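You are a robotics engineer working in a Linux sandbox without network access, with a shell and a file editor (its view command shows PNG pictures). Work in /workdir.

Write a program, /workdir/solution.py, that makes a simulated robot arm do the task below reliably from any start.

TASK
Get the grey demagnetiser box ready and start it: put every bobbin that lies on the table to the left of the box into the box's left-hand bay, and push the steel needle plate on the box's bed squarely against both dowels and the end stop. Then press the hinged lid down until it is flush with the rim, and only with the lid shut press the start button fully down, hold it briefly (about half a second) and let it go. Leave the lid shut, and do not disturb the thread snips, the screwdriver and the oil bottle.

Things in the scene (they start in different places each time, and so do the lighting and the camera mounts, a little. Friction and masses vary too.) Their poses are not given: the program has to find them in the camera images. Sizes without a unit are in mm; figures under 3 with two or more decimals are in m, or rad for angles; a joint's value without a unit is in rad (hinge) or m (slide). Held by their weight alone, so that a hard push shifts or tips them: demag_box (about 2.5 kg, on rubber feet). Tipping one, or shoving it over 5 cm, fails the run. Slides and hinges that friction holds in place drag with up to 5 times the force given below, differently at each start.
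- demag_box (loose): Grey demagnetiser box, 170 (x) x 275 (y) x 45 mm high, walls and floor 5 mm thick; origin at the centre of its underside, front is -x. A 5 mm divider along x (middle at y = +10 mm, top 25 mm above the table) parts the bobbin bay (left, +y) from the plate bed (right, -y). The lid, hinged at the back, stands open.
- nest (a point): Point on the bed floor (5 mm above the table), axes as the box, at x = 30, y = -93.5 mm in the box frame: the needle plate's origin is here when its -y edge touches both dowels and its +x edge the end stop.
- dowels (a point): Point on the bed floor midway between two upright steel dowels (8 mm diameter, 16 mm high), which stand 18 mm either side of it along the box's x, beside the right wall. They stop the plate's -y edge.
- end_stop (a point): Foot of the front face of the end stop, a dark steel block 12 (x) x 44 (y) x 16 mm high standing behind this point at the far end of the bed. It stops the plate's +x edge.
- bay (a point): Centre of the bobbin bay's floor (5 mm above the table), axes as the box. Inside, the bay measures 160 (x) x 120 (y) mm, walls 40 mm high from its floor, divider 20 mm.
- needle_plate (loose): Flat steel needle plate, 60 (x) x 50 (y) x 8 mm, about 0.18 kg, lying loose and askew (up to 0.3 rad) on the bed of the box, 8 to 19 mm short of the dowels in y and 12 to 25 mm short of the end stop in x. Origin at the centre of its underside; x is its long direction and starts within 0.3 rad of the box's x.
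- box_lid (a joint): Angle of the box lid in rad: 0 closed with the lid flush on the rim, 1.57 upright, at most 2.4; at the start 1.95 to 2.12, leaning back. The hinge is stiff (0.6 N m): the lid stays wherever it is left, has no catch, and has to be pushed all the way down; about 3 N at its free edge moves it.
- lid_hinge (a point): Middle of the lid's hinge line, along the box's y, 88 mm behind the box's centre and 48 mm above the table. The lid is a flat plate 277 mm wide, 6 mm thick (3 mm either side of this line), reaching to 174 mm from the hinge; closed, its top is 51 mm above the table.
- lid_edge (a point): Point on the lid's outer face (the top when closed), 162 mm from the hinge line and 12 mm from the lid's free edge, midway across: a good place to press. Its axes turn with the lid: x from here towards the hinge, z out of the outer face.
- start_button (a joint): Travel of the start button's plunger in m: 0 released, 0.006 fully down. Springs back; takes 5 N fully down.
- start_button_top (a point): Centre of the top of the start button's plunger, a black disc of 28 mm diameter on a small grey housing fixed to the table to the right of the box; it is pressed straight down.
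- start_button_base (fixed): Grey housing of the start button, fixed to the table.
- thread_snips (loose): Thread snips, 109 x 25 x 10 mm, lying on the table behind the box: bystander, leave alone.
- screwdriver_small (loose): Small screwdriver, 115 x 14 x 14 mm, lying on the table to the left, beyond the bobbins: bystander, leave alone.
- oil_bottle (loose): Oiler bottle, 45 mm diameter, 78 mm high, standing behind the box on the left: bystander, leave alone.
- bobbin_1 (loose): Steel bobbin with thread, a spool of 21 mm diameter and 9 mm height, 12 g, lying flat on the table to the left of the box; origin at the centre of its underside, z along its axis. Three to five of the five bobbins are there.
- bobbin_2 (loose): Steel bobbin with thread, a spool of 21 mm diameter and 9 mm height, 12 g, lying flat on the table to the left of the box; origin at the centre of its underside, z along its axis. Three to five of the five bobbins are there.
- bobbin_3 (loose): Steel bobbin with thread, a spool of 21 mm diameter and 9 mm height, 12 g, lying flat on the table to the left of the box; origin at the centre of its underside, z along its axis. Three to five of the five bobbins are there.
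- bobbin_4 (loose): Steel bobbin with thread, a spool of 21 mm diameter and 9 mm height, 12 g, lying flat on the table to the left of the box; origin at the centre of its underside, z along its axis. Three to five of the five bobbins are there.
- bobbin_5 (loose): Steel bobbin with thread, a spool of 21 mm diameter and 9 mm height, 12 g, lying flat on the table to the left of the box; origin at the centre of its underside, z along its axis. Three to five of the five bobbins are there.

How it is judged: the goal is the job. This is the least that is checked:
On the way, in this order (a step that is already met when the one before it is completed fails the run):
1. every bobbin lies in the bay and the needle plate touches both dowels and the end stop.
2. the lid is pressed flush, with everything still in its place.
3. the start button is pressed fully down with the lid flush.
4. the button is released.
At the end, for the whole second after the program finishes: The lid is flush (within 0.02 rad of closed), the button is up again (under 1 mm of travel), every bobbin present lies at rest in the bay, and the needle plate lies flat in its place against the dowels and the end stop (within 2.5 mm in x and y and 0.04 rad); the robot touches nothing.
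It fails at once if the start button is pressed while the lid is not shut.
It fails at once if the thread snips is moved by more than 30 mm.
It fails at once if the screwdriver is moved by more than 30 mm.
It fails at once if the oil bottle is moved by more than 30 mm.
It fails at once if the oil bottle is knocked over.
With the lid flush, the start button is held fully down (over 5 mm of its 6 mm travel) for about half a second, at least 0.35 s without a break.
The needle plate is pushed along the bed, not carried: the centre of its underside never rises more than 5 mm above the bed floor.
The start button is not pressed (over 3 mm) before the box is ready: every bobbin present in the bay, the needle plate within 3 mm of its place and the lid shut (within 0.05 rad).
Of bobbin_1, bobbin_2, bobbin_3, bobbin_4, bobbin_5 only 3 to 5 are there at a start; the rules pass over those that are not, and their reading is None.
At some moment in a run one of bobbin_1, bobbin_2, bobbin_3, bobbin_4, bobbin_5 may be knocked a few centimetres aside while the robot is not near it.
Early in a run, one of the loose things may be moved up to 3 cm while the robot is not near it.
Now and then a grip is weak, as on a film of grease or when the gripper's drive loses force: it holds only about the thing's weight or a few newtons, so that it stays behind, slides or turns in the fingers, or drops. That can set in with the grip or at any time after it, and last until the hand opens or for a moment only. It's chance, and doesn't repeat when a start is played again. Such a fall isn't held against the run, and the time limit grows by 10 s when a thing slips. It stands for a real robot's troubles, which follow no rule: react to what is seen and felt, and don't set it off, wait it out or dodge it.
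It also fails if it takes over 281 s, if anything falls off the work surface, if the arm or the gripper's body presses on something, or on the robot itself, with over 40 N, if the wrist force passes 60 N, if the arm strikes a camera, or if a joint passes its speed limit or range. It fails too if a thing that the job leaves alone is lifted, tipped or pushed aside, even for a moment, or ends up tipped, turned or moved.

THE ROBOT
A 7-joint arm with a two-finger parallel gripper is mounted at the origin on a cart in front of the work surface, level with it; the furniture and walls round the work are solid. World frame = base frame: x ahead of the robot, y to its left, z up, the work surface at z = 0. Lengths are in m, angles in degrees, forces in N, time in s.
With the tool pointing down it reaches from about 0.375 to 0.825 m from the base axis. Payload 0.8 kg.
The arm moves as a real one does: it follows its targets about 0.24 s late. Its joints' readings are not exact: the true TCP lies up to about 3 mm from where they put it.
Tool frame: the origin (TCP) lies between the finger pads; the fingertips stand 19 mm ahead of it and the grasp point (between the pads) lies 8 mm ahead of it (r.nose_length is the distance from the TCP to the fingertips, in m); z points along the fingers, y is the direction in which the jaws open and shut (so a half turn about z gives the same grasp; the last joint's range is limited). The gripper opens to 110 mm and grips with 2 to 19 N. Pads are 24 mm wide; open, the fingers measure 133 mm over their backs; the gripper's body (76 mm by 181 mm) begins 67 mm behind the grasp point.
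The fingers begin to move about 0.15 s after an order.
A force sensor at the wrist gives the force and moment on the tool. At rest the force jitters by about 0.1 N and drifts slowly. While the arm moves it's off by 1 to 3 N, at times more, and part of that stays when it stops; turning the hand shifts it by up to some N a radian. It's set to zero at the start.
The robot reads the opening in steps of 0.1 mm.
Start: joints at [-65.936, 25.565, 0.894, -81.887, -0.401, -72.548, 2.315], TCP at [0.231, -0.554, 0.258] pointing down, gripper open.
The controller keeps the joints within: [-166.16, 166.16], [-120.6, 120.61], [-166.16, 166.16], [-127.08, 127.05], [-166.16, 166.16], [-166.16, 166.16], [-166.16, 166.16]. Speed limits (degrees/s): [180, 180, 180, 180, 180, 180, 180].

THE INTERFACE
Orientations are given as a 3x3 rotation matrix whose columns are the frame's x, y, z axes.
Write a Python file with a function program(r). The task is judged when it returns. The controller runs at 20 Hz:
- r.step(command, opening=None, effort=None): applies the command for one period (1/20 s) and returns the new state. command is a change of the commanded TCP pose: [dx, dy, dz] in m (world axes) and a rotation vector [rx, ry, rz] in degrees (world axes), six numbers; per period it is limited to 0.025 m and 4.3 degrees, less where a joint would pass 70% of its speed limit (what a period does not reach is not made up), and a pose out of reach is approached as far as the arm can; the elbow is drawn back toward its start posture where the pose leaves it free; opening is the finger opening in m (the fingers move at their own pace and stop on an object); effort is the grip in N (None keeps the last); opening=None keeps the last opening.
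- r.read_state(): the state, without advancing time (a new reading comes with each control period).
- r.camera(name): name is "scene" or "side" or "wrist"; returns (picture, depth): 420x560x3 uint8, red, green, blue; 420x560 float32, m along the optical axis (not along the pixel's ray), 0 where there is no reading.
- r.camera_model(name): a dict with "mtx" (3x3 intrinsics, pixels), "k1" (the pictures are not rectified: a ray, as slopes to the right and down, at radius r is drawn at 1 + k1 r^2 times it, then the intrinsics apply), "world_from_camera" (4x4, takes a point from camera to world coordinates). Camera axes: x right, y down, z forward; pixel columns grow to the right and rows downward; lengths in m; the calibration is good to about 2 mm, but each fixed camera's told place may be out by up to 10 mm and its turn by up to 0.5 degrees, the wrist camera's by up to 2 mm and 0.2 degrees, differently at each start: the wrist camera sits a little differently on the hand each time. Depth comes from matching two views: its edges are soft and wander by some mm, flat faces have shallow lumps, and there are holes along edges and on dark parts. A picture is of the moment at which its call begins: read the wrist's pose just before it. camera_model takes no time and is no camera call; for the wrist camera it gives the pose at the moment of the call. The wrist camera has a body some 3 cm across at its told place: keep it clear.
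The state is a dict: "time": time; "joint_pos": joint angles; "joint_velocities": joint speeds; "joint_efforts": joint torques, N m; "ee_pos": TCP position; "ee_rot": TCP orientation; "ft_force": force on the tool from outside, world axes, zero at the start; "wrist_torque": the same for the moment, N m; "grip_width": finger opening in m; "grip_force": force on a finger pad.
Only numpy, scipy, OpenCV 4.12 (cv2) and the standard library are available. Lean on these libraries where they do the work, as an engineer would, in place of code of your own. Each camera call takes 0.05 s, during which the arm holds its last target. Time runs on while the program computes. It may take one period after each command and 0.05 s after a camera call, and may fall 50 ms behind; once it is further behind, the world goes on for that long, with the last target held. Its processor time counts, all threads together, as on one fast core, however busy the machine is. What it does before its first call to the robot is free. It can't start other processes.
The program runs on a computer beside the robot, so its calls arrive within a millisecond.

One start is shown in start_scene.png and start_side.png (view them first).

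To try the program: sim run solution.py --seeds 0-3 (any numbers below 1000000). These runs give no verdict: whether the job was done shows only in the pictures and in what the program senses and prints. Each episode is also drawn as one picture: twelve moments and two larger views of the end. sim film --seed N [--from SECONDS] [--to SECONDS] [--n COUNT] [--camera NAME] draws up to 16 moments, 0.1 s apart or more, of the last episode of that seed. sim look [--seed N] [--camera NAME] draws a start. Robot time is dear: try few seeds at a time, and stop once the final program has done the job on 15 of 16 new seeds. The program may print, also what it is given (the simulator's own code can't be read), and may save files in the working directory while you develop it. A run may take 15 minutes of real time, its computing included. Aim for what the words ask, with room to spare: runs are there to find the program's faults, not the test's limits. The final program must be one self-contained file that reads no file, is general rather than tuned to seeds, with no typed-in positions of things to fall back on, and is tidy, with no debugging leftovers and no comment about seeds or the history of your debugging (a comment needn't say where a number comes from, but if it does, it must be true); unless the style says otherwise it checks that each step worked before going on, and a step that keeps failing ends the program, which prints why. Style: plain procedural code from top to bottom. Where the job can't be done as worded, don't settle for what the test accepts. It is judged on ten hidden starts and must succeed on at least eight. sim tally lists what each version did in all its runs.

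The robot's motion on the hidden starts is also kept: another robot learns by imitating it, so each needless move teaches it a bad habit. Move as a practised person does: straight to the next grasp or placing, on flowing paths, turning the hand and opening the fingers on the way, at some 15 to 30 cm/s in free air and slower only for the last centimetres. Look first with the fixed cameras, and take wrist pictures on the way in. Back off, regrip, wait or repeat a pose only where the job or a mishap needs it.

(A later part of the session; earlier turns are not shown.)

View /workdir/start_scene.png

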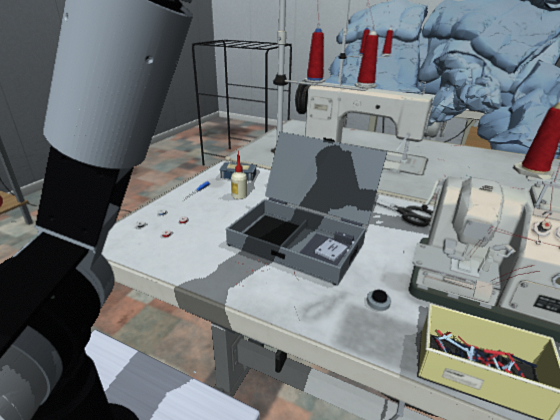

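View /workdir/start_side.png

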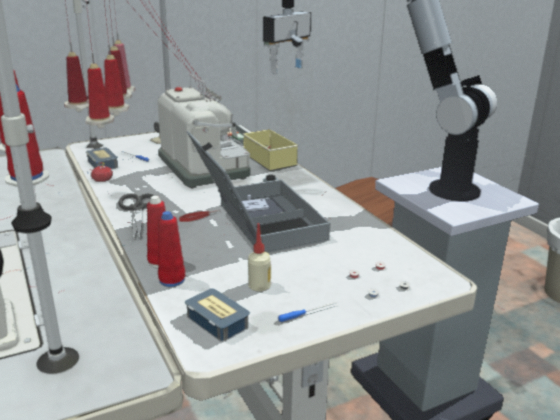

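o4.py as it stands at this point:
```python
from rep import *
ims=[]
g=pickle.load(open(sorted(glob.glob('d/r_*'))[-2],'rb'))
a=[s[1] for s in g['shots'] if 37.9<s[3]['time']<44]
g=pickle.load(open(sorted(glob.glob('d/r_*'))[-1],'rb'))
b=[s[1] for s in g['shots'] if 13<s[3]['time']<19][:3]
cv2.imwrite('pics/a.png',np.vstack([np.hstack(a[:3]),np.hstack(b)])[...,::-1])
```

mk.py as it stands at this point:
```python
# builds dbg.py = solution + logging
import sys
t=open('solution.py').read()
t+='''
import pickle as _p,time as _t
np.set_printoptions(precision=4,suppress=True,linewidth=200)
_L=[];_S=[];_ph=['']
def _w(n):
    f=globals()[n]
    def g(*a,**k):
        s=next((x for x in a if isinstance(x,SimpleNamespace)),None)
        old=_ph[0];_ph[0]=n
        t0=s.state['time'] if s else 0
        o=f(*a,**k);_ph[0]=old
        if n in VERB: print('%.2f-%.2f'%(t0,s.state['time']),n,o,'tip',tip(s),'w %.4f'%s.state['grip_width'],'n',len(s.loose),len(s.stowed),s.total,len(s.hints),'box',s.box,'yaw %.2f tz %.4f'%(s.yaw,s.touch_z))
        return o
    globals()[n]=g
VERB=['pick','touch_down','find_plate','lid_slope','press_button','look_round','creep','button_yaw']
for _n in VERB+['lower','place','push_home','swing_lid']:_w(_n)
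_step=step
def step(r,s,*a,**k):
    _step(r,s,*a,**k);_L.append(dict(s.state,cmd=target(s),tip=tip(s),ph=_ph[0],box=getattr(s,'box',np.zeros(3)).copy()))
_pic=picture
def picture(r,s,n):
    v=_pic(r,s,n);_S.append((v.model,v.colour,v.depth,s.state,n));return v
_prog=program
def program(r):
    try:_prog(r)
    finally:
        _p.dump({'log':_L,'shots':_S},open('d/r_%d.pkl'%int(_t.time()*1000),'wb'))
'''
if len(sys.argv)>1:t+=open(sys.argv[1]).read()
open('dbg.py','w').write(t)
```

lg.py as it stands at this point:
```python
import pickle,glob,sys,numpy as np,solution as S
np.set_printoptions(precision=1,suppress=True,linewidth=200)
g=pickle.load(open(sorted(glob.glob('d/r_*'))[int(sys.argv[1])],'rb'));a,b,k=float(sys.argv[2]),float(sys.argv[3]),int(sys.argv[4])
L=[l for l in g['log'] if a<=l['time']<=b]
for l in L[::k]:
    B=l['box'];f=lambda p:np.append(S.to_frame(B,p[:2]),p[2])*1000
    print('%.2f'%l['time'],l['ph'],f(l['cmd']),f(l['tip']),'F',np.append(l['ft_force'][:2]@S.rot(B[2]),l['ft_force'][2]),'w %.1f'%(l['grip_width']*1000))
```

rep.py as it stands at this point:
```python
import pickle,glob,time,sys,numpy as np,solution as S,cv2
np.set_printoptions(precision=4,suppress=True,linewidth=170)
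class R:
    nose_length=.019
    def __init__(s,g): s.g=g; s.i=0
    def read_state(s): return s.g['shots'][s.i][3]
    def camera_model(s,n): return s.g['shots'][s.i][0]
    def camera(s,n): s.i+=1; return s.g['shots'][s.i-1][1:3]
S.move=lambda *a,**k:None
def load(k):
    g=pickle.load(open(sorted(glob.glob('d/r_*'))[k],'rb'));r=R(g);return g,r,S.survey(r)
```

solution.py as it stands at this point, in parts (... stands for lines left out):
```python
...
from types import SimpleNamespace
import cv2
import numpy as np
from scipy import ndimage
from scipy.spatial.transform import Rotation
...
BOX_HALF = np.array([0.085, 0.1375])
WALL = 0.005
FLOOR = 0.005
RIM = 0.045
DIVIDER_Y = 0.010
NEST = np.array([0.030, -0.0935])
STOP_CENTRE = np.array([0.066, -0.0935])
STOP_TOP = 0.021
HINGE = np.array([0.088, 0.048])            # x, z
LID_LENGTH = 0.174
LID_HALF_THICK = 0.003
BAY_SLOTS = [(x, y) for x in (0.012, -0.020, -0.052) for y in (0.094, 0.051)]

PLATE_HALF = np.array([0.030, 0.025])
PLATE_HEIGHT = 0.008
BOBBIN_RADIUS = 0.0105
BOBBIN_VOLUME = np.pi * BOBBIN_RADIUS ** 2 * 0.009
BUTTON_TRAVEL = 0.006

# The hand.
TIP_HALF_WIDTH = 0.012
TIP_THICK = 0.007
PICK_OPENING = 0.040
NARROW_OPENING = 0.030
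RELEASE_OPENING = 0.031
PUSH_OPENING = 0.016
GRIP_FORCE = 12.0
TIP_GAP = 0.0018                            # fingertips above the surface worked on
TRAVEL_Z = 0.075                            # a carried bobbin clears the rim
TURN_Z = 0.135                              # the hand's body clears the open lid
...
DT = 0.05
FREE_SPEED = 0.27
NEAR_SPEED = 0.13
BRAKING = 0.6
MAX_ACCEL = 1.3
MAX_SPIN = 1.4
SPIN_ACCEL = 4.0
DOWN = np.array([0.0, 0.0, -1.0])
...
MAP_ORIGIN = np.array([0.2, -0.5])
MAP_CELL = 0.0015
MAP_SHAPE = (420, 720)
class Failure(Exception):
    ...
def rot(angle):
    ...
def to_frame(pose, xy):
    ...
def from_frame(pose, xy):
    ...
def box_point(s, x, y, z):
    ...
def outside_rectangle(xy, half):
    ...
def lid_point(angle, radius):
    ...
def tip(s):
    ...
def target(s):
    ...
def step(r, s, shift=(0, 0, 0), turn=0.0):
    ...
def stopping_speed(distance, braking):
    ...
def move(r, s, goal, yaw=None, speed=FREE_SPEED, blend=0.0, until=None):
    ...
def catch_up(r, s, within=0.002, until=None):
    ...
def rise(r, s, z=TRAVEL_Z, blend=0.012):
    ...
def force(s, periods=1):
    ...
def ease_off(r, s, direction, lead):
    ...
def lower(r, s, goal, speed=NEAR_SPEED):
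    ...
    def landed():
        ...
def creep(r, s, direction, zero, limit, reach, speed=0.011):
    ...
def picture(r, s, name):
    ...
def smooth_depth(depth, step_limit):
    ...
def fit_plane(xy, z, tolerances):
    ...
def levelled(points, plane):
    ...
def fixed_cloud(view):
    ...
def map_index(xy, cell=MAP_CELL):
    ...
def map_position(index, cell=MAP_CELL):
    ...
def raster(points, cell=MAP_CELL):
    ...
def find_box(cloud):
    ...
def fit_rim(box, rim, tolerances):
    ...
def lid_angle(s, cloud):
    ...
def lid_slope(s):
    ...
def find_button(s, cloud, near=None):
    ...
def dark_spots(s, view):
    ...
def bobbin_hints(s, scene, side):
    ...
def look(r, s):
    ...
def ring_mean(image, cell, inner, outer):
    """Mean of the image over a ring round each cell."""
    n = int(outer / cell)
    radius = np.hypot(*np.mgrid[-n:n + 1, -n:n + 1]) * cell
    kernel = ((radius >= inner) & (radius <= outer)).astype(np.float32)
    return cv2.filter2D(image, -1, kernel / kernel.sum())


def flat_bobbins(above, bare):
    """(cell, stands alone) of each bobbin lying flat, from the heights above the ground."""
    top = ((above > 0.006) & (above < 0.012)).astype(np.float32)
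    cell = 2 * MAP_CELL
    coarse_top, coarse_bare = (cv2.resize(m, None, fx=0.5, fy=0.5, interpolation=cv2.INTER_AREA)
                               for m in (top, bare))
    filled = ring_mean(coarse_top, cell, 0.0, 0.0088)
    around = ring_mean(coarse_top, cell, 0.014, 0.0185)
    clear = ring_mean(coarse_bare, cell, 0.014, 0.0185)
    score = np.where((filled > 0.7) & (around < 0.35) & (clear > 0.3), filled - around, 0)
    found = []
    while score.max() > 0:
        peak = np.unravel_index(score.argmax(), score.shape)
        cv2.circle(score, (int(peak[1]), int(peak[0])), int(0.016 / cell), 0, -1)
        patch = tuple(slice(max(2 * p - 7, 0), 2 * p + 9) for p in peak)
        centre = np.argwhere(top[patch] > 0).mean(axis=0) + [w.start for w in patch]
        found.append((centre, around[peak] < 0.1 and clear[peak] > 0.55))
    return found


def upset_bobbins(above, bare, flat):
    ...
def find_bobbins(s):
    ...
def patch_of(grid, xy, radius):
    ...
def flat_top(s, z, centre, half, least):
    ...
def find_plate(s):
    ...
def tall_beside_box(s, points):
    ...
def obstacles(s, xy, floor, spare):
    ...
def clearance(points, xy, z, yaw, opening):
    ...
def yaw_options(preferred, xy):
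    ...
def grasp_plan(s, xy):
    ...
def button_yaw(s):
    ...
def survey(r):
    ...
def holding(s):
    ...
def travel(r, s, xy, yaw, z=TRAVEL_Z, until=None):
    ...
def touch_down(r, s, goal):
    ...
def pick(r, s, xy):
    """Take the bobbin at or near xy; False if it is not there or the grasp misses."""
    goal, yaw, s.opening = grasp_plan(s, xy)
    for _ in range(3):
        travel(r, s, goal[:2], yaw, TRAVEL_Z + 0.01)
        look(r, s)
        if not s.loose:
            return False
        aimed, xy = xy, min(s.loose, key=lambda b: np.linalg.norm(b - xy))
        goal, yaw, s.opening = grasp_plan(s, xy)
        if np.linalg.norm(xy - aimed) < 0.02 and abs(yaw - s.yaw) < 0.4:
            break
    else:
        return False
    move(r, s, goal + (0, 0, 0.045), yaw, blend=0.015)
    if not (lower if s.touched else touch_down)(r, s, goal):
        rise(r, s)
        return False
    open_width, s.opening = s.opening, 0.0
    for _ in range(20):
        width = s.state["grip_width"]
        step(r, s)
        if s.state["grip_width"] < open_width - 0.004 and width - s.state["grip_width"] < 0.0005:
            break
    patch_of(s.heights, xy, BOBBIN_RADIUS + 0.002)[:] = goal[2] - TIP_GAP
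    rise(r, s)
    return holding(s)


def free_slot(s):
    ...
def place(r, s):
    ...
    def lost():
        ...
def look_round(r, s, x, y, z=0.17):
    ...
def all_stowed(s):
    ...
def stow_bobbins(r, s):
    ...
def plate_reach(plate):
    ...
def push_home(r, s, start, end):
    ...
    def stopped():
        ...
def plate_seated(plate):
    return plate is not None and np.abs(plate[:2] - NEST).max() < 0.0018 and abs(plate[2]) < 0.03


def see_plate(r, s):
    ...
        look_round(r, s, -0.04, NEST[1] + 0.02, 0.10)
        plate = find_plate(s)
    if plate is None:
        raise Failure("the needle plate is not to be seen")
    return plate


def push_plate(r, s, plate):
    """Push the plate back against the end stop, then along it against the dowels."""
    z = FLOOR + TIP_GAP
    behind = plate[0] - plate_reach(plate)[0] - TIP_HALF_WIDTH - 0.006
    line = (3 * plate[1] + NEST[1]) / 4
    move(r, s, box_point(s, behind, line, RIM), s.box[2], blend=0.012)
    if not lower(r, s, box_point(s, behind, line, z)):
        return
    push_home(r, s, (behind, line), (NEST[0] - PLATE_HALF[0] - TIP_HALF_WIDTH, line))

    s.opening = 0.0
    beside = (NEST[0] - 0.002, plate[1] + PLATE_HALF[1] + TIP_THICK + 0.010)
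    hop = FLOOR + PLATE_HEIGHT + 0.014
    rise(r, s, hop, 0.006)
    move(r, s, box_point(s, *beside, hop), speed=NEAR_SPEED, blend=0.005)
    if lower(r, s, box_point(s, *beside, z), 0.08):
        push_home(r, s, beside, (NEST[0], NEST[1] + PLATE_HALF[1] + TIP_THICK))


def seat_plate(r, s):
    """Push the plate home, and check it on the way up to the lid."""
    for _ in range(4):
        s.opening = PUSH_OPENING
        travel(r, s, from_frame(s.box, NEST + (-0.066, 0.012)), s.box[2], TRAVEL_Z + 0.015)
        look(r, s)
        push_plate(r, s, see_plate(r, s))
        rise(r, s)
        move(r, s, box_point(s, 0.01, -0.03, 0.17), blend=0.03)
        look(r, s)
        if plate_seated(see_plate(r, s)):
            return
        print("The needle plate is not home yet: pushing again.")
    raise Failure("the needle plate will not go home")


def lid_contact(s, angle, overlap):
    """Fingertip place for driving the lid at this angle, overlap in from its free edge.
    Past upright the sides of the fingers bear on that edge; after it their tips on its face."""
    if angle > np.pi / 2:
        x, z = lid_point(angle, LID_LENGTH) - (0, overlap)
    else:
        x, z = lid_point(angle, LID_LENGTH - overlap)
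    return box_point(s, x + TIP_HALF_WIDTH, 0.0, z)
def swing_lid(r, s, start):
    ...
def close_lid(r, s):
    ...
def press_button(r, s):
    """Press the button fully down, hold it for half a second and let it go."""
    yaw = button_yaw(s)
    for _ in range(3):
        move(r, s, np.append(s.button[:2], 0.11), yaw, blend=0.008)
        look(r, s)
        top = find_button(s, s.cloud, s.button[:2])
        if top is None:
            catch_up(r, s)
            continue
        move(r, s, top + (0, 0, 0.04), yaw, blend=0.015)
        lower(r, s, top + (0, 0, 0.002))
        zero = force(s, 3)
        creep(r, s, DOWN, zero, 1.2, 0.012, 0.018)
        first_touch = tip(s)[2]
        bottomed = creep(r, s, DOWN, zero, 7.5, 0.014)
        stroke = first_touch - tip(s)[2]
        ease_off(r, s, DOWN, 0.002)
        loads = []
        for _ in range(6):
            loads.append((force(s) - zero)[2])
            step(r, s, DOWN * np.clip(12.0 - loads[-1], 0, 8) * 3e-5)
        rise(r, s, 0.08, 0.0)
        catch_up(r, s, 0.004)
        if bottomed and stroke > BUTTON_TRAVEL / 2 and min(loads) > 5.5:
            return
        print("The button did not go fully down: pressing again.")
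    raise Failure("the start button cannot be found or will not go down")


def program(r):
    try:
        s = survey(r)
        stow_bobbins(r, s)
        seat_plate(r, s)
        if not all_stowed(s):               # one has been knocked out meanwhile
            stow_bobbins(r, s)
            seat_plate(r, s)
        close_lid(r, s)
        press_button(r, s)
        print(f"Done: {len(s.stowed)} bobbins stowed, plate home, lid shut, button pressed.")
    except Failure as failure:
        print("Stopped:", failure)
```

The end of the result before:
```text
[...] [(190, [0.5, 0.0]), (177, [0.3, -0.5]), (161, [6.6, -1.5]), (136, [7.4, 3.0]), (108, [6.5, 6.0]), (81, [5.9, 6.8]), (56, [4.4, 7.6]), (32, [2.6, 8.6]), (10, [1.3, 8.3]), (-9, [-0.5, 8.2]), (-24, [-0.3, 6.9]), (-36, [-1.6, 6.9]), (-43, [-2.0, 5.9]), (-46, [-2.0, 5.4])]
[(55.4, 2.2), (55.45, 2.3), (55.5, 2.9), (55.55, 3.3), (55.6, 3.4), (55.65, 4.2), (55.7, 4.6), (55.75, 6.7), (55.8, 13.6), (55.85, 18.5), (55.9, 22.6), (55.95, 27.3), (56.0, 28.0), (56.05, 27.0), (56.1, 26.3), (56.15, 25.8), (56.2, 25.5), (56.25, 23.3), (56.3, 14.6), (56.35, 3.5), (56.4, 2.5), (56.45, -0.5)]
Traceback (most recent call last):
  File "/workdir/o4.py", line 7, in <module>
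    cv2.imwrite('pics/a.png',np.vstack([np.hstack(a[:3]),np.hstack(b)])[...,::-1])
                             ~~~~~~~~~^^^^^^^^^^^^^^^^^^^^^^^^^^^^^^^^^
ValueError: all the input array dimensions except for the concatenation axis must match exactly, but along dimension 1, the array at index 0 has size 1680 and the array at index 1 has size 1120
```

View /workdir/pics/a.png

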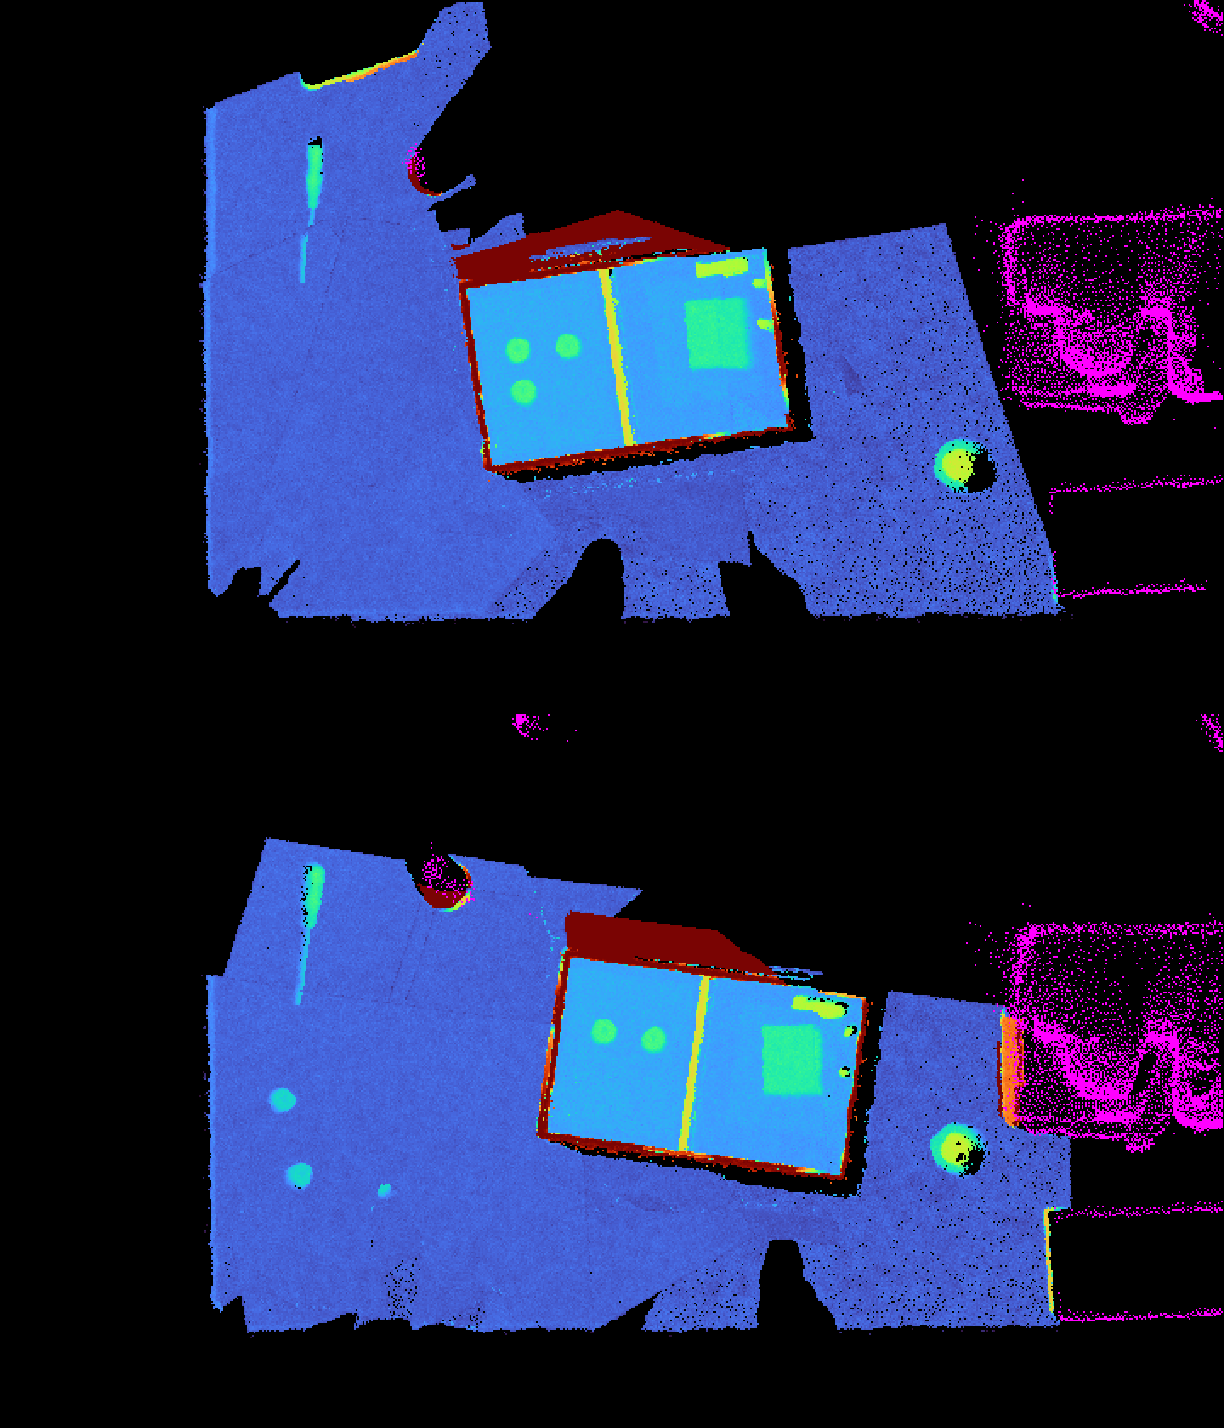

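```bash
cd /workdir; python3 lg.py -1 28.0 29.2 1; python3 lg.py -3 16.2 17.2 1;
cat > o4.py <<'E'
from rep import *
g=pickle.load(open(sorted(glob.glob('d/r_*'))[-2],'rb'))
a=[s[1] for s in g['shots'] if 37.9<s[3]['time']<44]
g=pickle.load(open(sorted(glob.glob('d/r_*'))[-1],'rb'))
b=[s[1] for s in g['shots'] if 26<s[3]['time']<32][:3]
cv2.imwrite('pics/a.png',np.vstack([np.hstack(a[:3]),np.hstack(b)])[...,::-1])
E
python3 o4.py
```

View /workdir/pics/a.png

```text
28.00 lower [-125.2  345.4    1.8] [-125.3  346.1   15.6] F [ 0.   1.8 -0.5] w 40.0
28.05 lower [-125.2  345.4    1.8] [-125.7  346.1   11.4] F [-0.6  0.9 -0.6] w 40.0
28.10 lower [-125.2  345.4    1.8] [-126.   346.1    8.3] F [-0.5  1.5  0.2] w 40.0
28.15 lower [-125.2  345.4    1.8] [-126.2  346.3    6.3] F [-0.4  1.3 -0.2] w 40.0
28.20 lower [-125.2  345.4    1.8] [-126.3  346.6    5. ] F [-0.5  1.5  0.1] w 40.0
28.25 lower [-125.2  345.4    1.8] [-126.2  346.6    4.3] F [-0.1  1.3 -0.1] w 40.0
28.30 pick [-125.2  345.4    1.8] [-125.9  346.4    3.8] F [-0.4  1.5  0.2] w 40.0
28.35 pick [-125.2  345.4    1.8] [-125.6  346.1    3.5] F [-0.3  1.4  0.3] w 40.0
28.40 pick [-125.2  345.4    1.8] [-125.4  345.9    3.3] F [-0.2  1.8 -0.1] w 40.0
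28.45 pick [-125.2  345.4    1.8] [-125.3  345.7    3.2] F [-0.4  1.8  0.1] w 37.0
28.50 pick [-125.2  345.4    1.8] [-125.2  345.6    3. ] F [-0.3  1.6  0.3] w 31.2
28.55 pick [-125.2  345.4    1.8] [-125.2  345.4    2.9] F [-0.4  1.5  0.2] w 24.6
28.60 pick [-125.2  345.4    1.8] [-125.2  345.3    2.8] F [-0.5  1.7  1.2] w 20.2
28.65 pick [-125.2  345.4    1.8] [-125.2  345.3    2.8] F [-0.1  1.7  1.1] w 20.2
28.70 pick [-125.2  345.4    5. ] [-125.2  345.3    2.8] F [-0.4  1.6  1.6] w 20.2
28.75 pick [-125.2  345.4   11.5] [-125.2  345.3    2.8] F [-0.2  2.   1.1] w 20.2
28.80 pick [-125.2  345.4   21.3] [-125.3  345.     2.8] F [0.2 1.8 0.3] w 20.3
28.85 pick [-125.2  345.4   33.3] [-126.3  343.9    3.2] F [-0.3  1.7 -0.6] w 20.9
28.90 pick [-125.2  345.4   43.7] [-127.3  342.8    5.6] F [-0.6  1.8 -1. ] w 20.9
28.95 pick [-125.2  345.4   52.7] [-128.4  341.7   10.7] F [-0.5  1.3 -0.8] w 16.5
29.00 pick [-125.2  345.4   60.2] [-128.7  341.2   18.1] F [-0.1  1.3 -0.2] w 5.9
29.05 pick [-125.2  345.4   66.1] [-128.3  341.6   26.8] F [0.4 0.9 0.2] w 2.1
29.10 look_round [-127.3  345.    74.5] [-127.8  342.    35.5] F [0.2 1.2 0.1] w 0.7
29.15 look_round [-132.   344.2   84.9] [-127.6  342.3   43.8] F [0.  1.6 0.3] w 0.4
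29.20 look_round [-136.3  343.5   94. ] [-128.   342.3   51.7] F [-0.3  1.2  0.4] w 0.4
16.21 lower [-123.8  304.8    1.8] [-124.8  306.     5. ] F [-1.5 -2.5 -0.1] w 40.0
16.26 lower [-123.8  304.8    1.8] [-124.6  305.9    4.3] F [-1.3 -2.4 -0.2] w 40.0
16.31 pick [-123.8  304.8    1.8] [-124.3  305.7    3.8] F [-1.4 -2.5 -0. ] w 40.0
16.36 pick [-123.8  304.8    1.8] [-124.1  305.4    3.5] F [-1.5 -2.4  0.1] w 40.0
16.41 pick [-123.8  304.8    1.8] [-123.9  305.2    3.3] F [-1.7 -2.5  0.1] w 40.0
16.46 pick [-123.8  304.8    1.8] [-123.8  305.1    3.2] F [-1.4 -2.3 -0. ] w 37.0
16.51 pick [-123.8  304.8    1.8] [-123.7  304.9    3. ] F [-1.3 -2.2  0.1] w 31.2
16.56 pick [-123.8  304.8    1.8] [-123.7  304.8    2.9] F [-1.2 -2.5 -0.1] w 24.6
16.61 pick [-123.8  304.8    1.8] [-123.7  304.8    2.9] F [-1.7 -2.5  1.2] w 20.2
16.66 pick [-123.8  304.8    1.8] [-123.7  304.7    2.8] F [-1.6 -2.2  1.2] w 20.2
16.71 pick [-123.8  304.8    5. ] [-123.7  304.8    2.8] F [-1.3 -1.8  1.6] w 20.2
16.76 pick [-123.8  304.8   11.6] [-123.7  304.7    2.8] F [-1.5 -2.1  1.2] w 20.2
16.81 pick [-123.8  304.8   21.3] [-123.9  304.4    2.8] F [-1.5 -2.4  0.3] w 20.4
16.86 pick [-123.8  304.8   33.3] [-124.9  303.5    3.2] F [-1.6 -2.6 -0.7] w 20.9
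16.91 pick [-123.8  304.8   43.7] [-126.   302.4    5.6] F [-1.5 -2.2 -1.2] w 20.9
16.96 pick [-123.8  304.8   52.7] [-127.1  301.3   10.7] F [-1.6 -2.3 -0.6] w 17.1
17.01 pick [-123.8  304.8   60.2] [-127.5  300.8   18.1] F [-1.  -1.9  0.7] w 6.1
17.06 pick [-123.8  304.8   66.1] [-127.1  301.2   26.8] F [-0.9 -2.2  0.2] w 2.1
17.11 look_round [-125.9  304.5   74.5] [-126.6  301.6   35.5] F [-1.2 -2.2  0. ] w 0.8
17.16 look_round [-130.6  303.7   84.8] [-126.3  301.9   43.8] F [-0.5 -2.4  0.4] w 0.4
```

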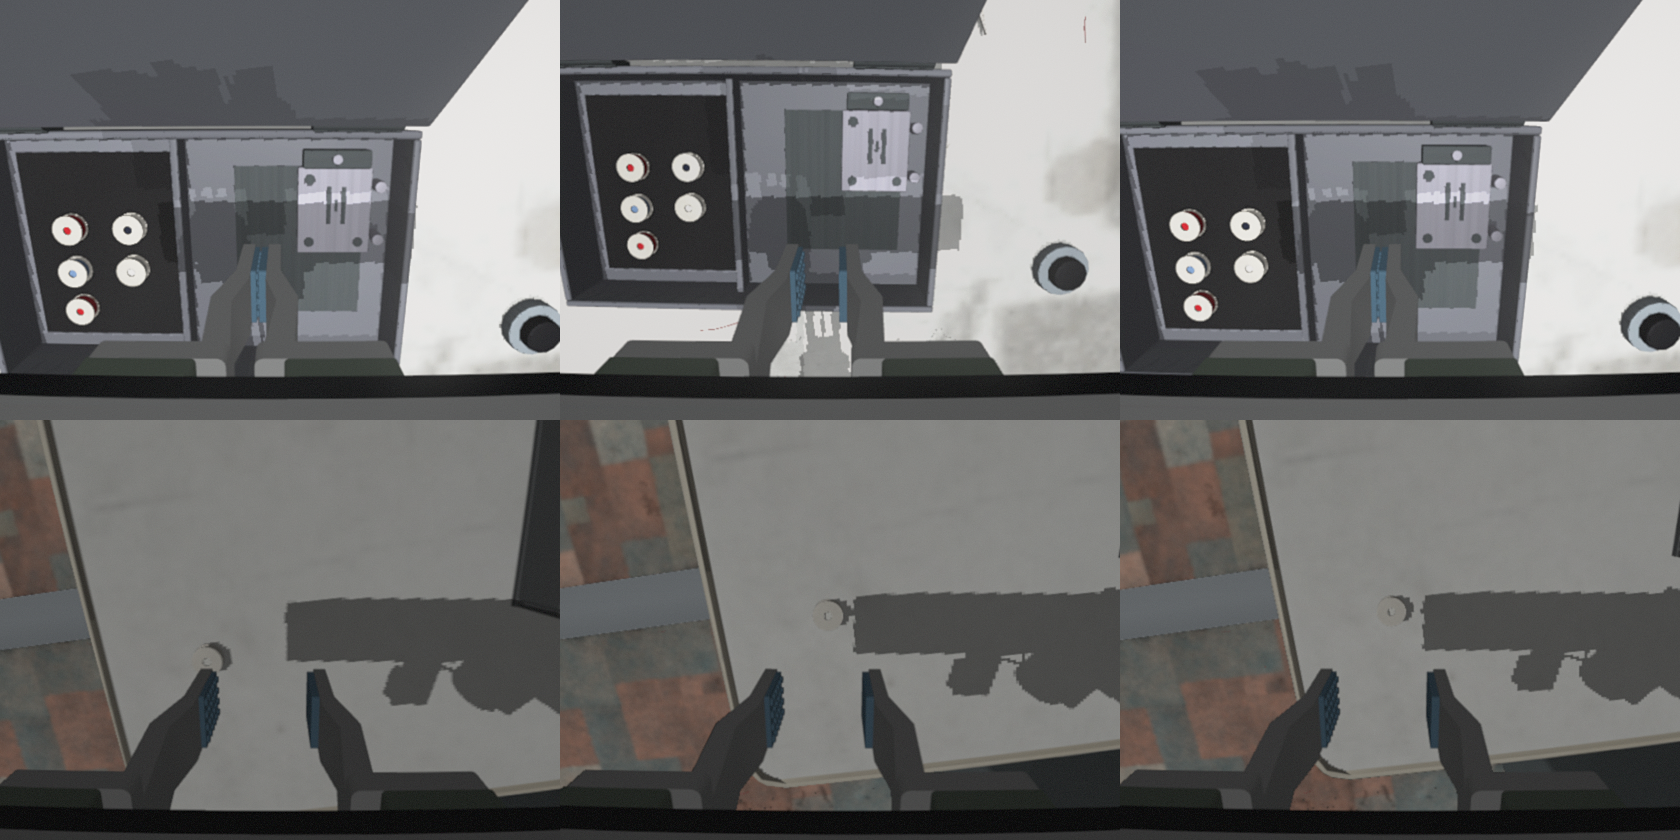

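```bash
cd /workdir; cat > e3.py <<'E'
exec(open('ed.py').read())
sub("BOBBIN_VOLUME = np.pi * BOBBIN_RADIUS ** 2 * 0.009","BOBBIN_HEIGHT = 0.009\nBOBBIN_VOLUME = np.pi * BOBBIN_RADIUS ** 2 * BOBBIN_HEIGHT")
sub("TURN_Z =","LOOK_Z = 0.095                              # the fingers do not hide what lies under them\nTURN_Z =")
sub("yaw, TRAVEL_Z + 0.01)","yaw, LOOK_Z)")
sub('''def flat_bobbins(''','''def mark(s, xy, radius, height):
    """Enter in the height map what the hand has just changed."""
    cv2.circle(s.heights, tuple(map_index(xy)[::-1].tolist()), round(radius / MAP_CELL), height, -1)
    find_bobbins(s)


def flat_bobbins(''')
sub("    patch_of(s.heights, xy, BOBBIN_RADIUS + 0.002)[:] = goal[2] - TIP_GAP\n","    mark(s, xy, BOBBIN_RADIUS + 0.004, goal[2] - TIP_GAP)\n")
sub("    rise(r, s)\n    s.delivered += delivered\n","""    if delivered:
        s.delivered += 1
        mark(s, slot, BOBBIN_RADIUS, FLOOR + BOBBIN_HEIGHT)
    rise(r, s)
""")
func('push_home','''
def push_home(r, s, end, heading):
    """Push the plate to about end, then on along heading until its stops are felt (box frame)."""
    direction = np.append(rot(s.box[2]) @ heading, 0.0)
    zero = force(s, 4)

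    def stopped():
        return (zero - force(s, 2)) @ direction > 4.0

    if not move(r, s, box_point(s, *end, FLOOR + TIP_GAP), speed=0.04, until=stopped):
        creep(r, s, direction, zero, 4.0, 0.014)
    ease_off(r, s, direction, -0.005)
    for _ in range(3):                      # unload the plate before lifting, or the finger drags it up
        step(r, s)
''')
func('push_plate','''
def push_plate(r, s, plate):
    """Push the plate back against the end stop, then along it against the dowels."""
    z, hop = FLOOR + TIP_GAP, FLOOR + PLATE_HEIGHT + 0.014
    if plate[0] < NEST[0] - 0.001 or abs(plate[2]) > 0.05:
        behind = plate[0] - plate_reach(plate)[0] - TIP_HALF_WIDTH - 0.006
        line = (3 * plate[1] + NEST[1]) / 4
        swing = PLATE_HALF[0] * np.sin(plate[2])    # squaring up about the pushed edge shifts it sideways
        move(r, s, box_point(s, behind, line - swing, RIM), s.box[2], blend=0.012)
        if not lower(r, s, box_point(s, behind, line - swing, z)):
            return
        push_home(r, s, (NEST[0] - PLATE_HALF[0] - TIP_HALF_WIDTH, line), (1.0, 0.0))
        rise(r, s, hop, 0.006)
    else:
        hop = RIM

    s.opening = 0.0
    beside = (NEST[0] - 0.002, plate[1] + plate_reach(plate)[1] + TIP_THICK + 0.008)
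    move(r, s, box_point(s, *beside, hop), speed=NEAR_SPEED, blend=0.005)
    if lower(r, s, box_point(s, *beside, z), 0.08):
        push_home(r, s, (NEST[0], NEST[1] + PLATE_HALF[1] + TIP_THICK + 0.001), (0.0, -1.0))
''')
func('seat_plate','''
def seat_plate(r, s):
    """Push the plate home, and check it on the way up to the lid."""
    for _ in range(4):
        s.opening = PUSH_OPENING
        travel(r, s, from_frame(s.box, NEST + (-0.066, 0.012)), s.box[2], LOOK_Z)
        look(r, s)
        plate = see_plate(r, s)
        if plate_seated(plate):
            return
        push_plate(r, s, plate)
        rise(r, s)
        move(r, s, box_point(s, 0.025, 0.0, 0.185), blend=0.025)
        look(r, s)
        if plate_seated(find_plate(s)):
            return
        print("The needle plate does not look home: going back to it.")
    raise Failure("the needle plate will not go home")
''')
sub("return plate is not None and np.abs(plate[:2] - NEST).max() < 0.0018 and abs(plate[2]) < 0.03","return plate is not None and np.abs(plate[:2] - NEST).max() < 0.0018 and abs(plate[2]) < 0.033")
sub("bottomed = creep(r, s, DOWN, zero, 7.5, 0.014)","bottomed = creep(r, s, DOWN, zero, 7.0, 0.014, 0.009)")
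sub("ease_off(r, s, DOWN, 0.002)","ease_off(r, s, DOWN, 0.001)")
sub("        for _ in range(6):\n            loads","        for _ in range(7):\n            loads")
save()
E
python3 e3.py; sed -i "s/^VERB=.*/VERB=['pick','find_plate','lid_slope','press_button','look_round']/; s/VERB+\['lower'/VERB+['creep','lower'/; s/        _p.dump(.*/        _n=int(_t.time()*1000)%10**9;print('pkl',_n);_p.dump({'log':_L,'shots':_S},open('d\/r_%d.pkl'%_n,'wb'))/" mk.py; mkdir -p old; mv d/r_* old/
sed -i "s/sorted(glob.glob('d\/r_\*'))\[int(sys.argv\[1\])\]/'d\/r_%s.pkl'%sys.argv[1]/" lg.py; sed -i "s/sorted(glob.glob('d\/r_\*'))\[k\]/'d\/r_%s.pkl'%k/" rep.py; python3 mk.py; sim run dbg.py --seeds 6-9
```

```text
seed 6: ran (39.2 s)
  peaks (forces smoothed over 0.04 s; joint_speed as a share of its limit): {'wrist_N': 26.33, 'joint_speed': 0.28}
  printed:
    3.10-6.70 pick True tip [0.5592 0.2422 0.0298] w 0.0203 n 2 0 3 0 box [ 0.522  -0.0345 -0.0301] yaw -0.03 tz -0.0033
    9.20-12.10 pick True tip [0.4269 0.2437 0.0271] w 0.0202 n 1 1 3 0 box [ 0.5215 -0.0338 -0.0217] yaw -0.03 tz -0.0033
    14.80-18.05 pick True tip [0.4888 0.3087 0.0266] w 0.0202 n 0 2 3 0 box [ 0.5224 -0.0331 -0.0242] yaw -0.03 tz -0.0033
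    21.65-21.65 find_plate [ 0.0188 -0.0783 -0.105 ] tip [ 0.4815 -0.07    0.0986] w 0.0163 n 0 3 3 0 box [ 0.5155 -0.0351 -0.0246] yaw -0.02 tz -0.0033
    27.40-27.40 find_plate [ 0.0299 -0.0936 -0.0073] tip [ 0.5432 -0.0696  0.1158] w 0.0004 n 0 3 3 0 box [ 0.5167 -0.0354 -0.0266] yaw -0.02 tz -0.0033
    34.00-34.00 lid_slope -0.0006870417722189205 tip [ 0.4577 -0.108   0.1115] w 0.0004 n 0 3 3 0 box [ 0.5167 -0.0354 -0.0266] yaw -0.53 tz -0.0033
    34.00-37.90 press_button None tip [ 0.4216 -0.2875  0.0774] w 0.0004 n 0 3 3 0 box [ 0.5167 -0.0354 -0.0266] yaw -1.22 tz -0.0033
    Done: 3 bobbins stowed, plate home, lid shut, button pressed.
    pkl 217001301
seed 7: ran (44.62 s, 0.07 s of it while the program computed)
  peaks (forces smoothed over 0.04 s; joint_speed as a share of its limit): {'wrist_N': 23.64, 'joint_speed': 0.29}
  printed:
    3.37-6.52 pick True tip [0.5591 0.2423 0.0292] w 0.0203 n 3 0 4 0 box [ 0.5236  0.0209 -0.0687] yaw -0.07 tz 0.0000
    8.77-11.57 pick True tip [0.4205 0.2404 0.0272] w 0.0201 n 2 1 4 0 box [ 0.523   0.0217 -0.0723] yaw -0.07 tz 0.0000
    14.12-17.17 pick True tip [0.4878 0.3174 0.0266] w 0.0202 n 1 2 4 0 box [ 0.5237  0.0216 -0.0708] yaw -0.07 tz 0.0000
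    19.72-22.67 pick True tip [0.4243 0.3201 0.0267] w 0.0202 n 0 3 4 0 box [ 0.5247  0.0221 -0.066 ] yaw -0.07 tz 0.0000
    26.17-26.17 find_plate [ 0.0091 -0.0782  0.1999] tip [ 0.4847 -0.0153  0.097 ] w 0.0163 n 0 4 4 0 box [ 0.5191  0.023  -0.071 ] yaw -0.07 tz 0.0000
    32.57-32.57 find_plate [ 0.0298 -0.0937 -0.003 ] tip [ 0.5452 -0.0155  0.1156] w 0.0004 n 0 4 4 0 box [ 0.5186  0.0208 -0.0699] yaw -0.07 tz 0.0000
    39.37-39.37 lid_slope -0.0013321211571200545 tip [ 0.4572 -0.0755  0.1128] w 0.0004 n 0 4 4 0 box [ 0.5186  0.0208 -0.0699] yaw -0.63 tz 0.0000
    39.37-43.32 press_button None tip [ 0.4323 -0.2793  0.0775] w 0.0004 n 0 4 4 0 box [ 0.5186  0.0208 -0.0699] yaw -1.32 tz 0.0000
    Done: 4 bobbins stowed, plate home, lid shut, button pressed.
    pkl 217022136
seed 8: ran (37.75 s)
  peaks (forces smoothed over 0.04 s; joint_speed as a share of its limit): {'wrist_N': 24.77, 'joint_speed': 0.29}
  printed:
    3.25-6.35 pick True tip [0.4877 0.2401 0.0295] w 0.0203 n 2 0 3 0 box [0.5118 0.0302 0.1001] yaw 0.10 tz 0.0002
    8.55-11.25 pick True tip [0.415  0.2445 0.0272] w 0.0201 n 1 1 3 0 box [0.5117 0.0305 0.0982] yaw 0.09 tz 0.0002
    13.75-16.85 pick True tip [0.4208 0.3188 0.0267] w 0.0202 n 0 2 3 0 box [0.5117 0.0309 0.0929] yaw 0.09 tz 0.0002
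    20.30-20.30 find_plate [ 0.0164 -0.0809 -0.078 ] tip [ 0.4767 -0.0087  0.0987] w 0.0163 n 0 3 3 0 box [0.5082 0.0297 0.0976] yaw 0.10 tz 0.0002
    26.00-26.00 find_plate [ 0.0291 -0.0948  0.0126] tip [ 0.54   -0.0014  0.1157] w 0.0004 n 0 3 3 0 box [0.5086 0.0301 0.0928] yaw 0.10 tz 0.0002
    32.50-32.50 lid_slope -0.0005639773772636334 tip [ 0.4557 -0.0744  0.1143] w 0.0004 n 0 3 3 0 box [0.5086 0.0301 0.0928] yaw -0.52 tz 0.0002
    32.50-36.45 press_button None tip [ 0.4333 -0.28    0.0774] w 0.0004 n 0 3 3 0 box [0.5086 0.0301 0.0928] yaw -1.21 tz 0.0002
    Done: 3 bobbins stowed, plate home, lid shut, button pressed.
    pkl 217018968
seed 9: ran (50.65 s)
  peaks (forces smoothed over 0.04 s; joint_speed as a share of its limit): {'wrist_N': 24.69, 'joint_speed': 0.29}
  printed:
    3.05-6.30 pick True tip [0.554  0.2397 0.0289] w 0.0202 n 4 0 5 0 box [ 0.5328 -0.0408  0.0934] yaw 0.10 tz 0.0001
    8.75-11.60 pick True tip [0.4913 0.2474 0.0268] w 0.0201 n 3 1 5 0 box [ 0.5322 -0.0404  0.0922] yaw 0.10 tz 0.0001
    14.25-17.35 pick True tip [0.4245 0.2467 0.0269] w 0.0201 n 2 2 5 0 box [ 0.532  -0.04    0.0919] yaw 0.09 tz 0.0001
    19.90-23.05 pick True tip [0.4923 0.3218 0.0264] w 0.0202 n 1 3 5 0 box [ 0.5314 -0.0392  0.1159] yaw 0.09 tz 0.0001
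    26.00-29.30 pick True tip [0.4238 0.3118 0.0268] w 0.0202 n 0 4 5 0 box [ 0.5312 -0.0404  0.077 ] yaw 0.09 tz 0.0001
    32.95-32.95 find_plate [ 0.0144 -0.0762  0.2407] tip [ 0.4922 -0.0794  0.0978] w 0.0163 n 0 5 5 0 box [ 0.5283 -0.0407  0.0952] yaw 0.09 tz 0.0001
    38.90-38.90 find_plate [ 0.0293 -0.0947 -0.0037] tip [ 0.5595 -0.0715  0.1165] w 0.0004 n 0 5 5 0 box [ 0.5288 -0.0409  0.0923] yaw 0.10 tz 0.0001
    45.30-45.30 lid_slope -0.001673404401485184 tip [ 0.4695 -0.1063  0.1092] w 0.0004 n 0 5 5 0 box [ 0.5288 -0.0409  0.0923] yaw -0.40 tz 0.0001
    45.30-49.35 press_button None tip [ 0.4302 -0.274   0.0774] w 0.0004 n 0 5 5 0 box [ 0.5288 -0.0409  0.0923] yaw -1.28 tz 0.0001
    Done: 5 bobbins stowed, plate home, lid shut, button pressed.
    pkl 217058570
seed 6 drawn, picture: /workdir/pics/film_17_6.png
seed 7 drawn, picture: /workdir/pics/film_17_7.png
seed 8 drawn, picture: /workdir/pics/film_17_8.png
seed 9 drawn, picture: /workdir/pics/film_17_9.png
4 run
```

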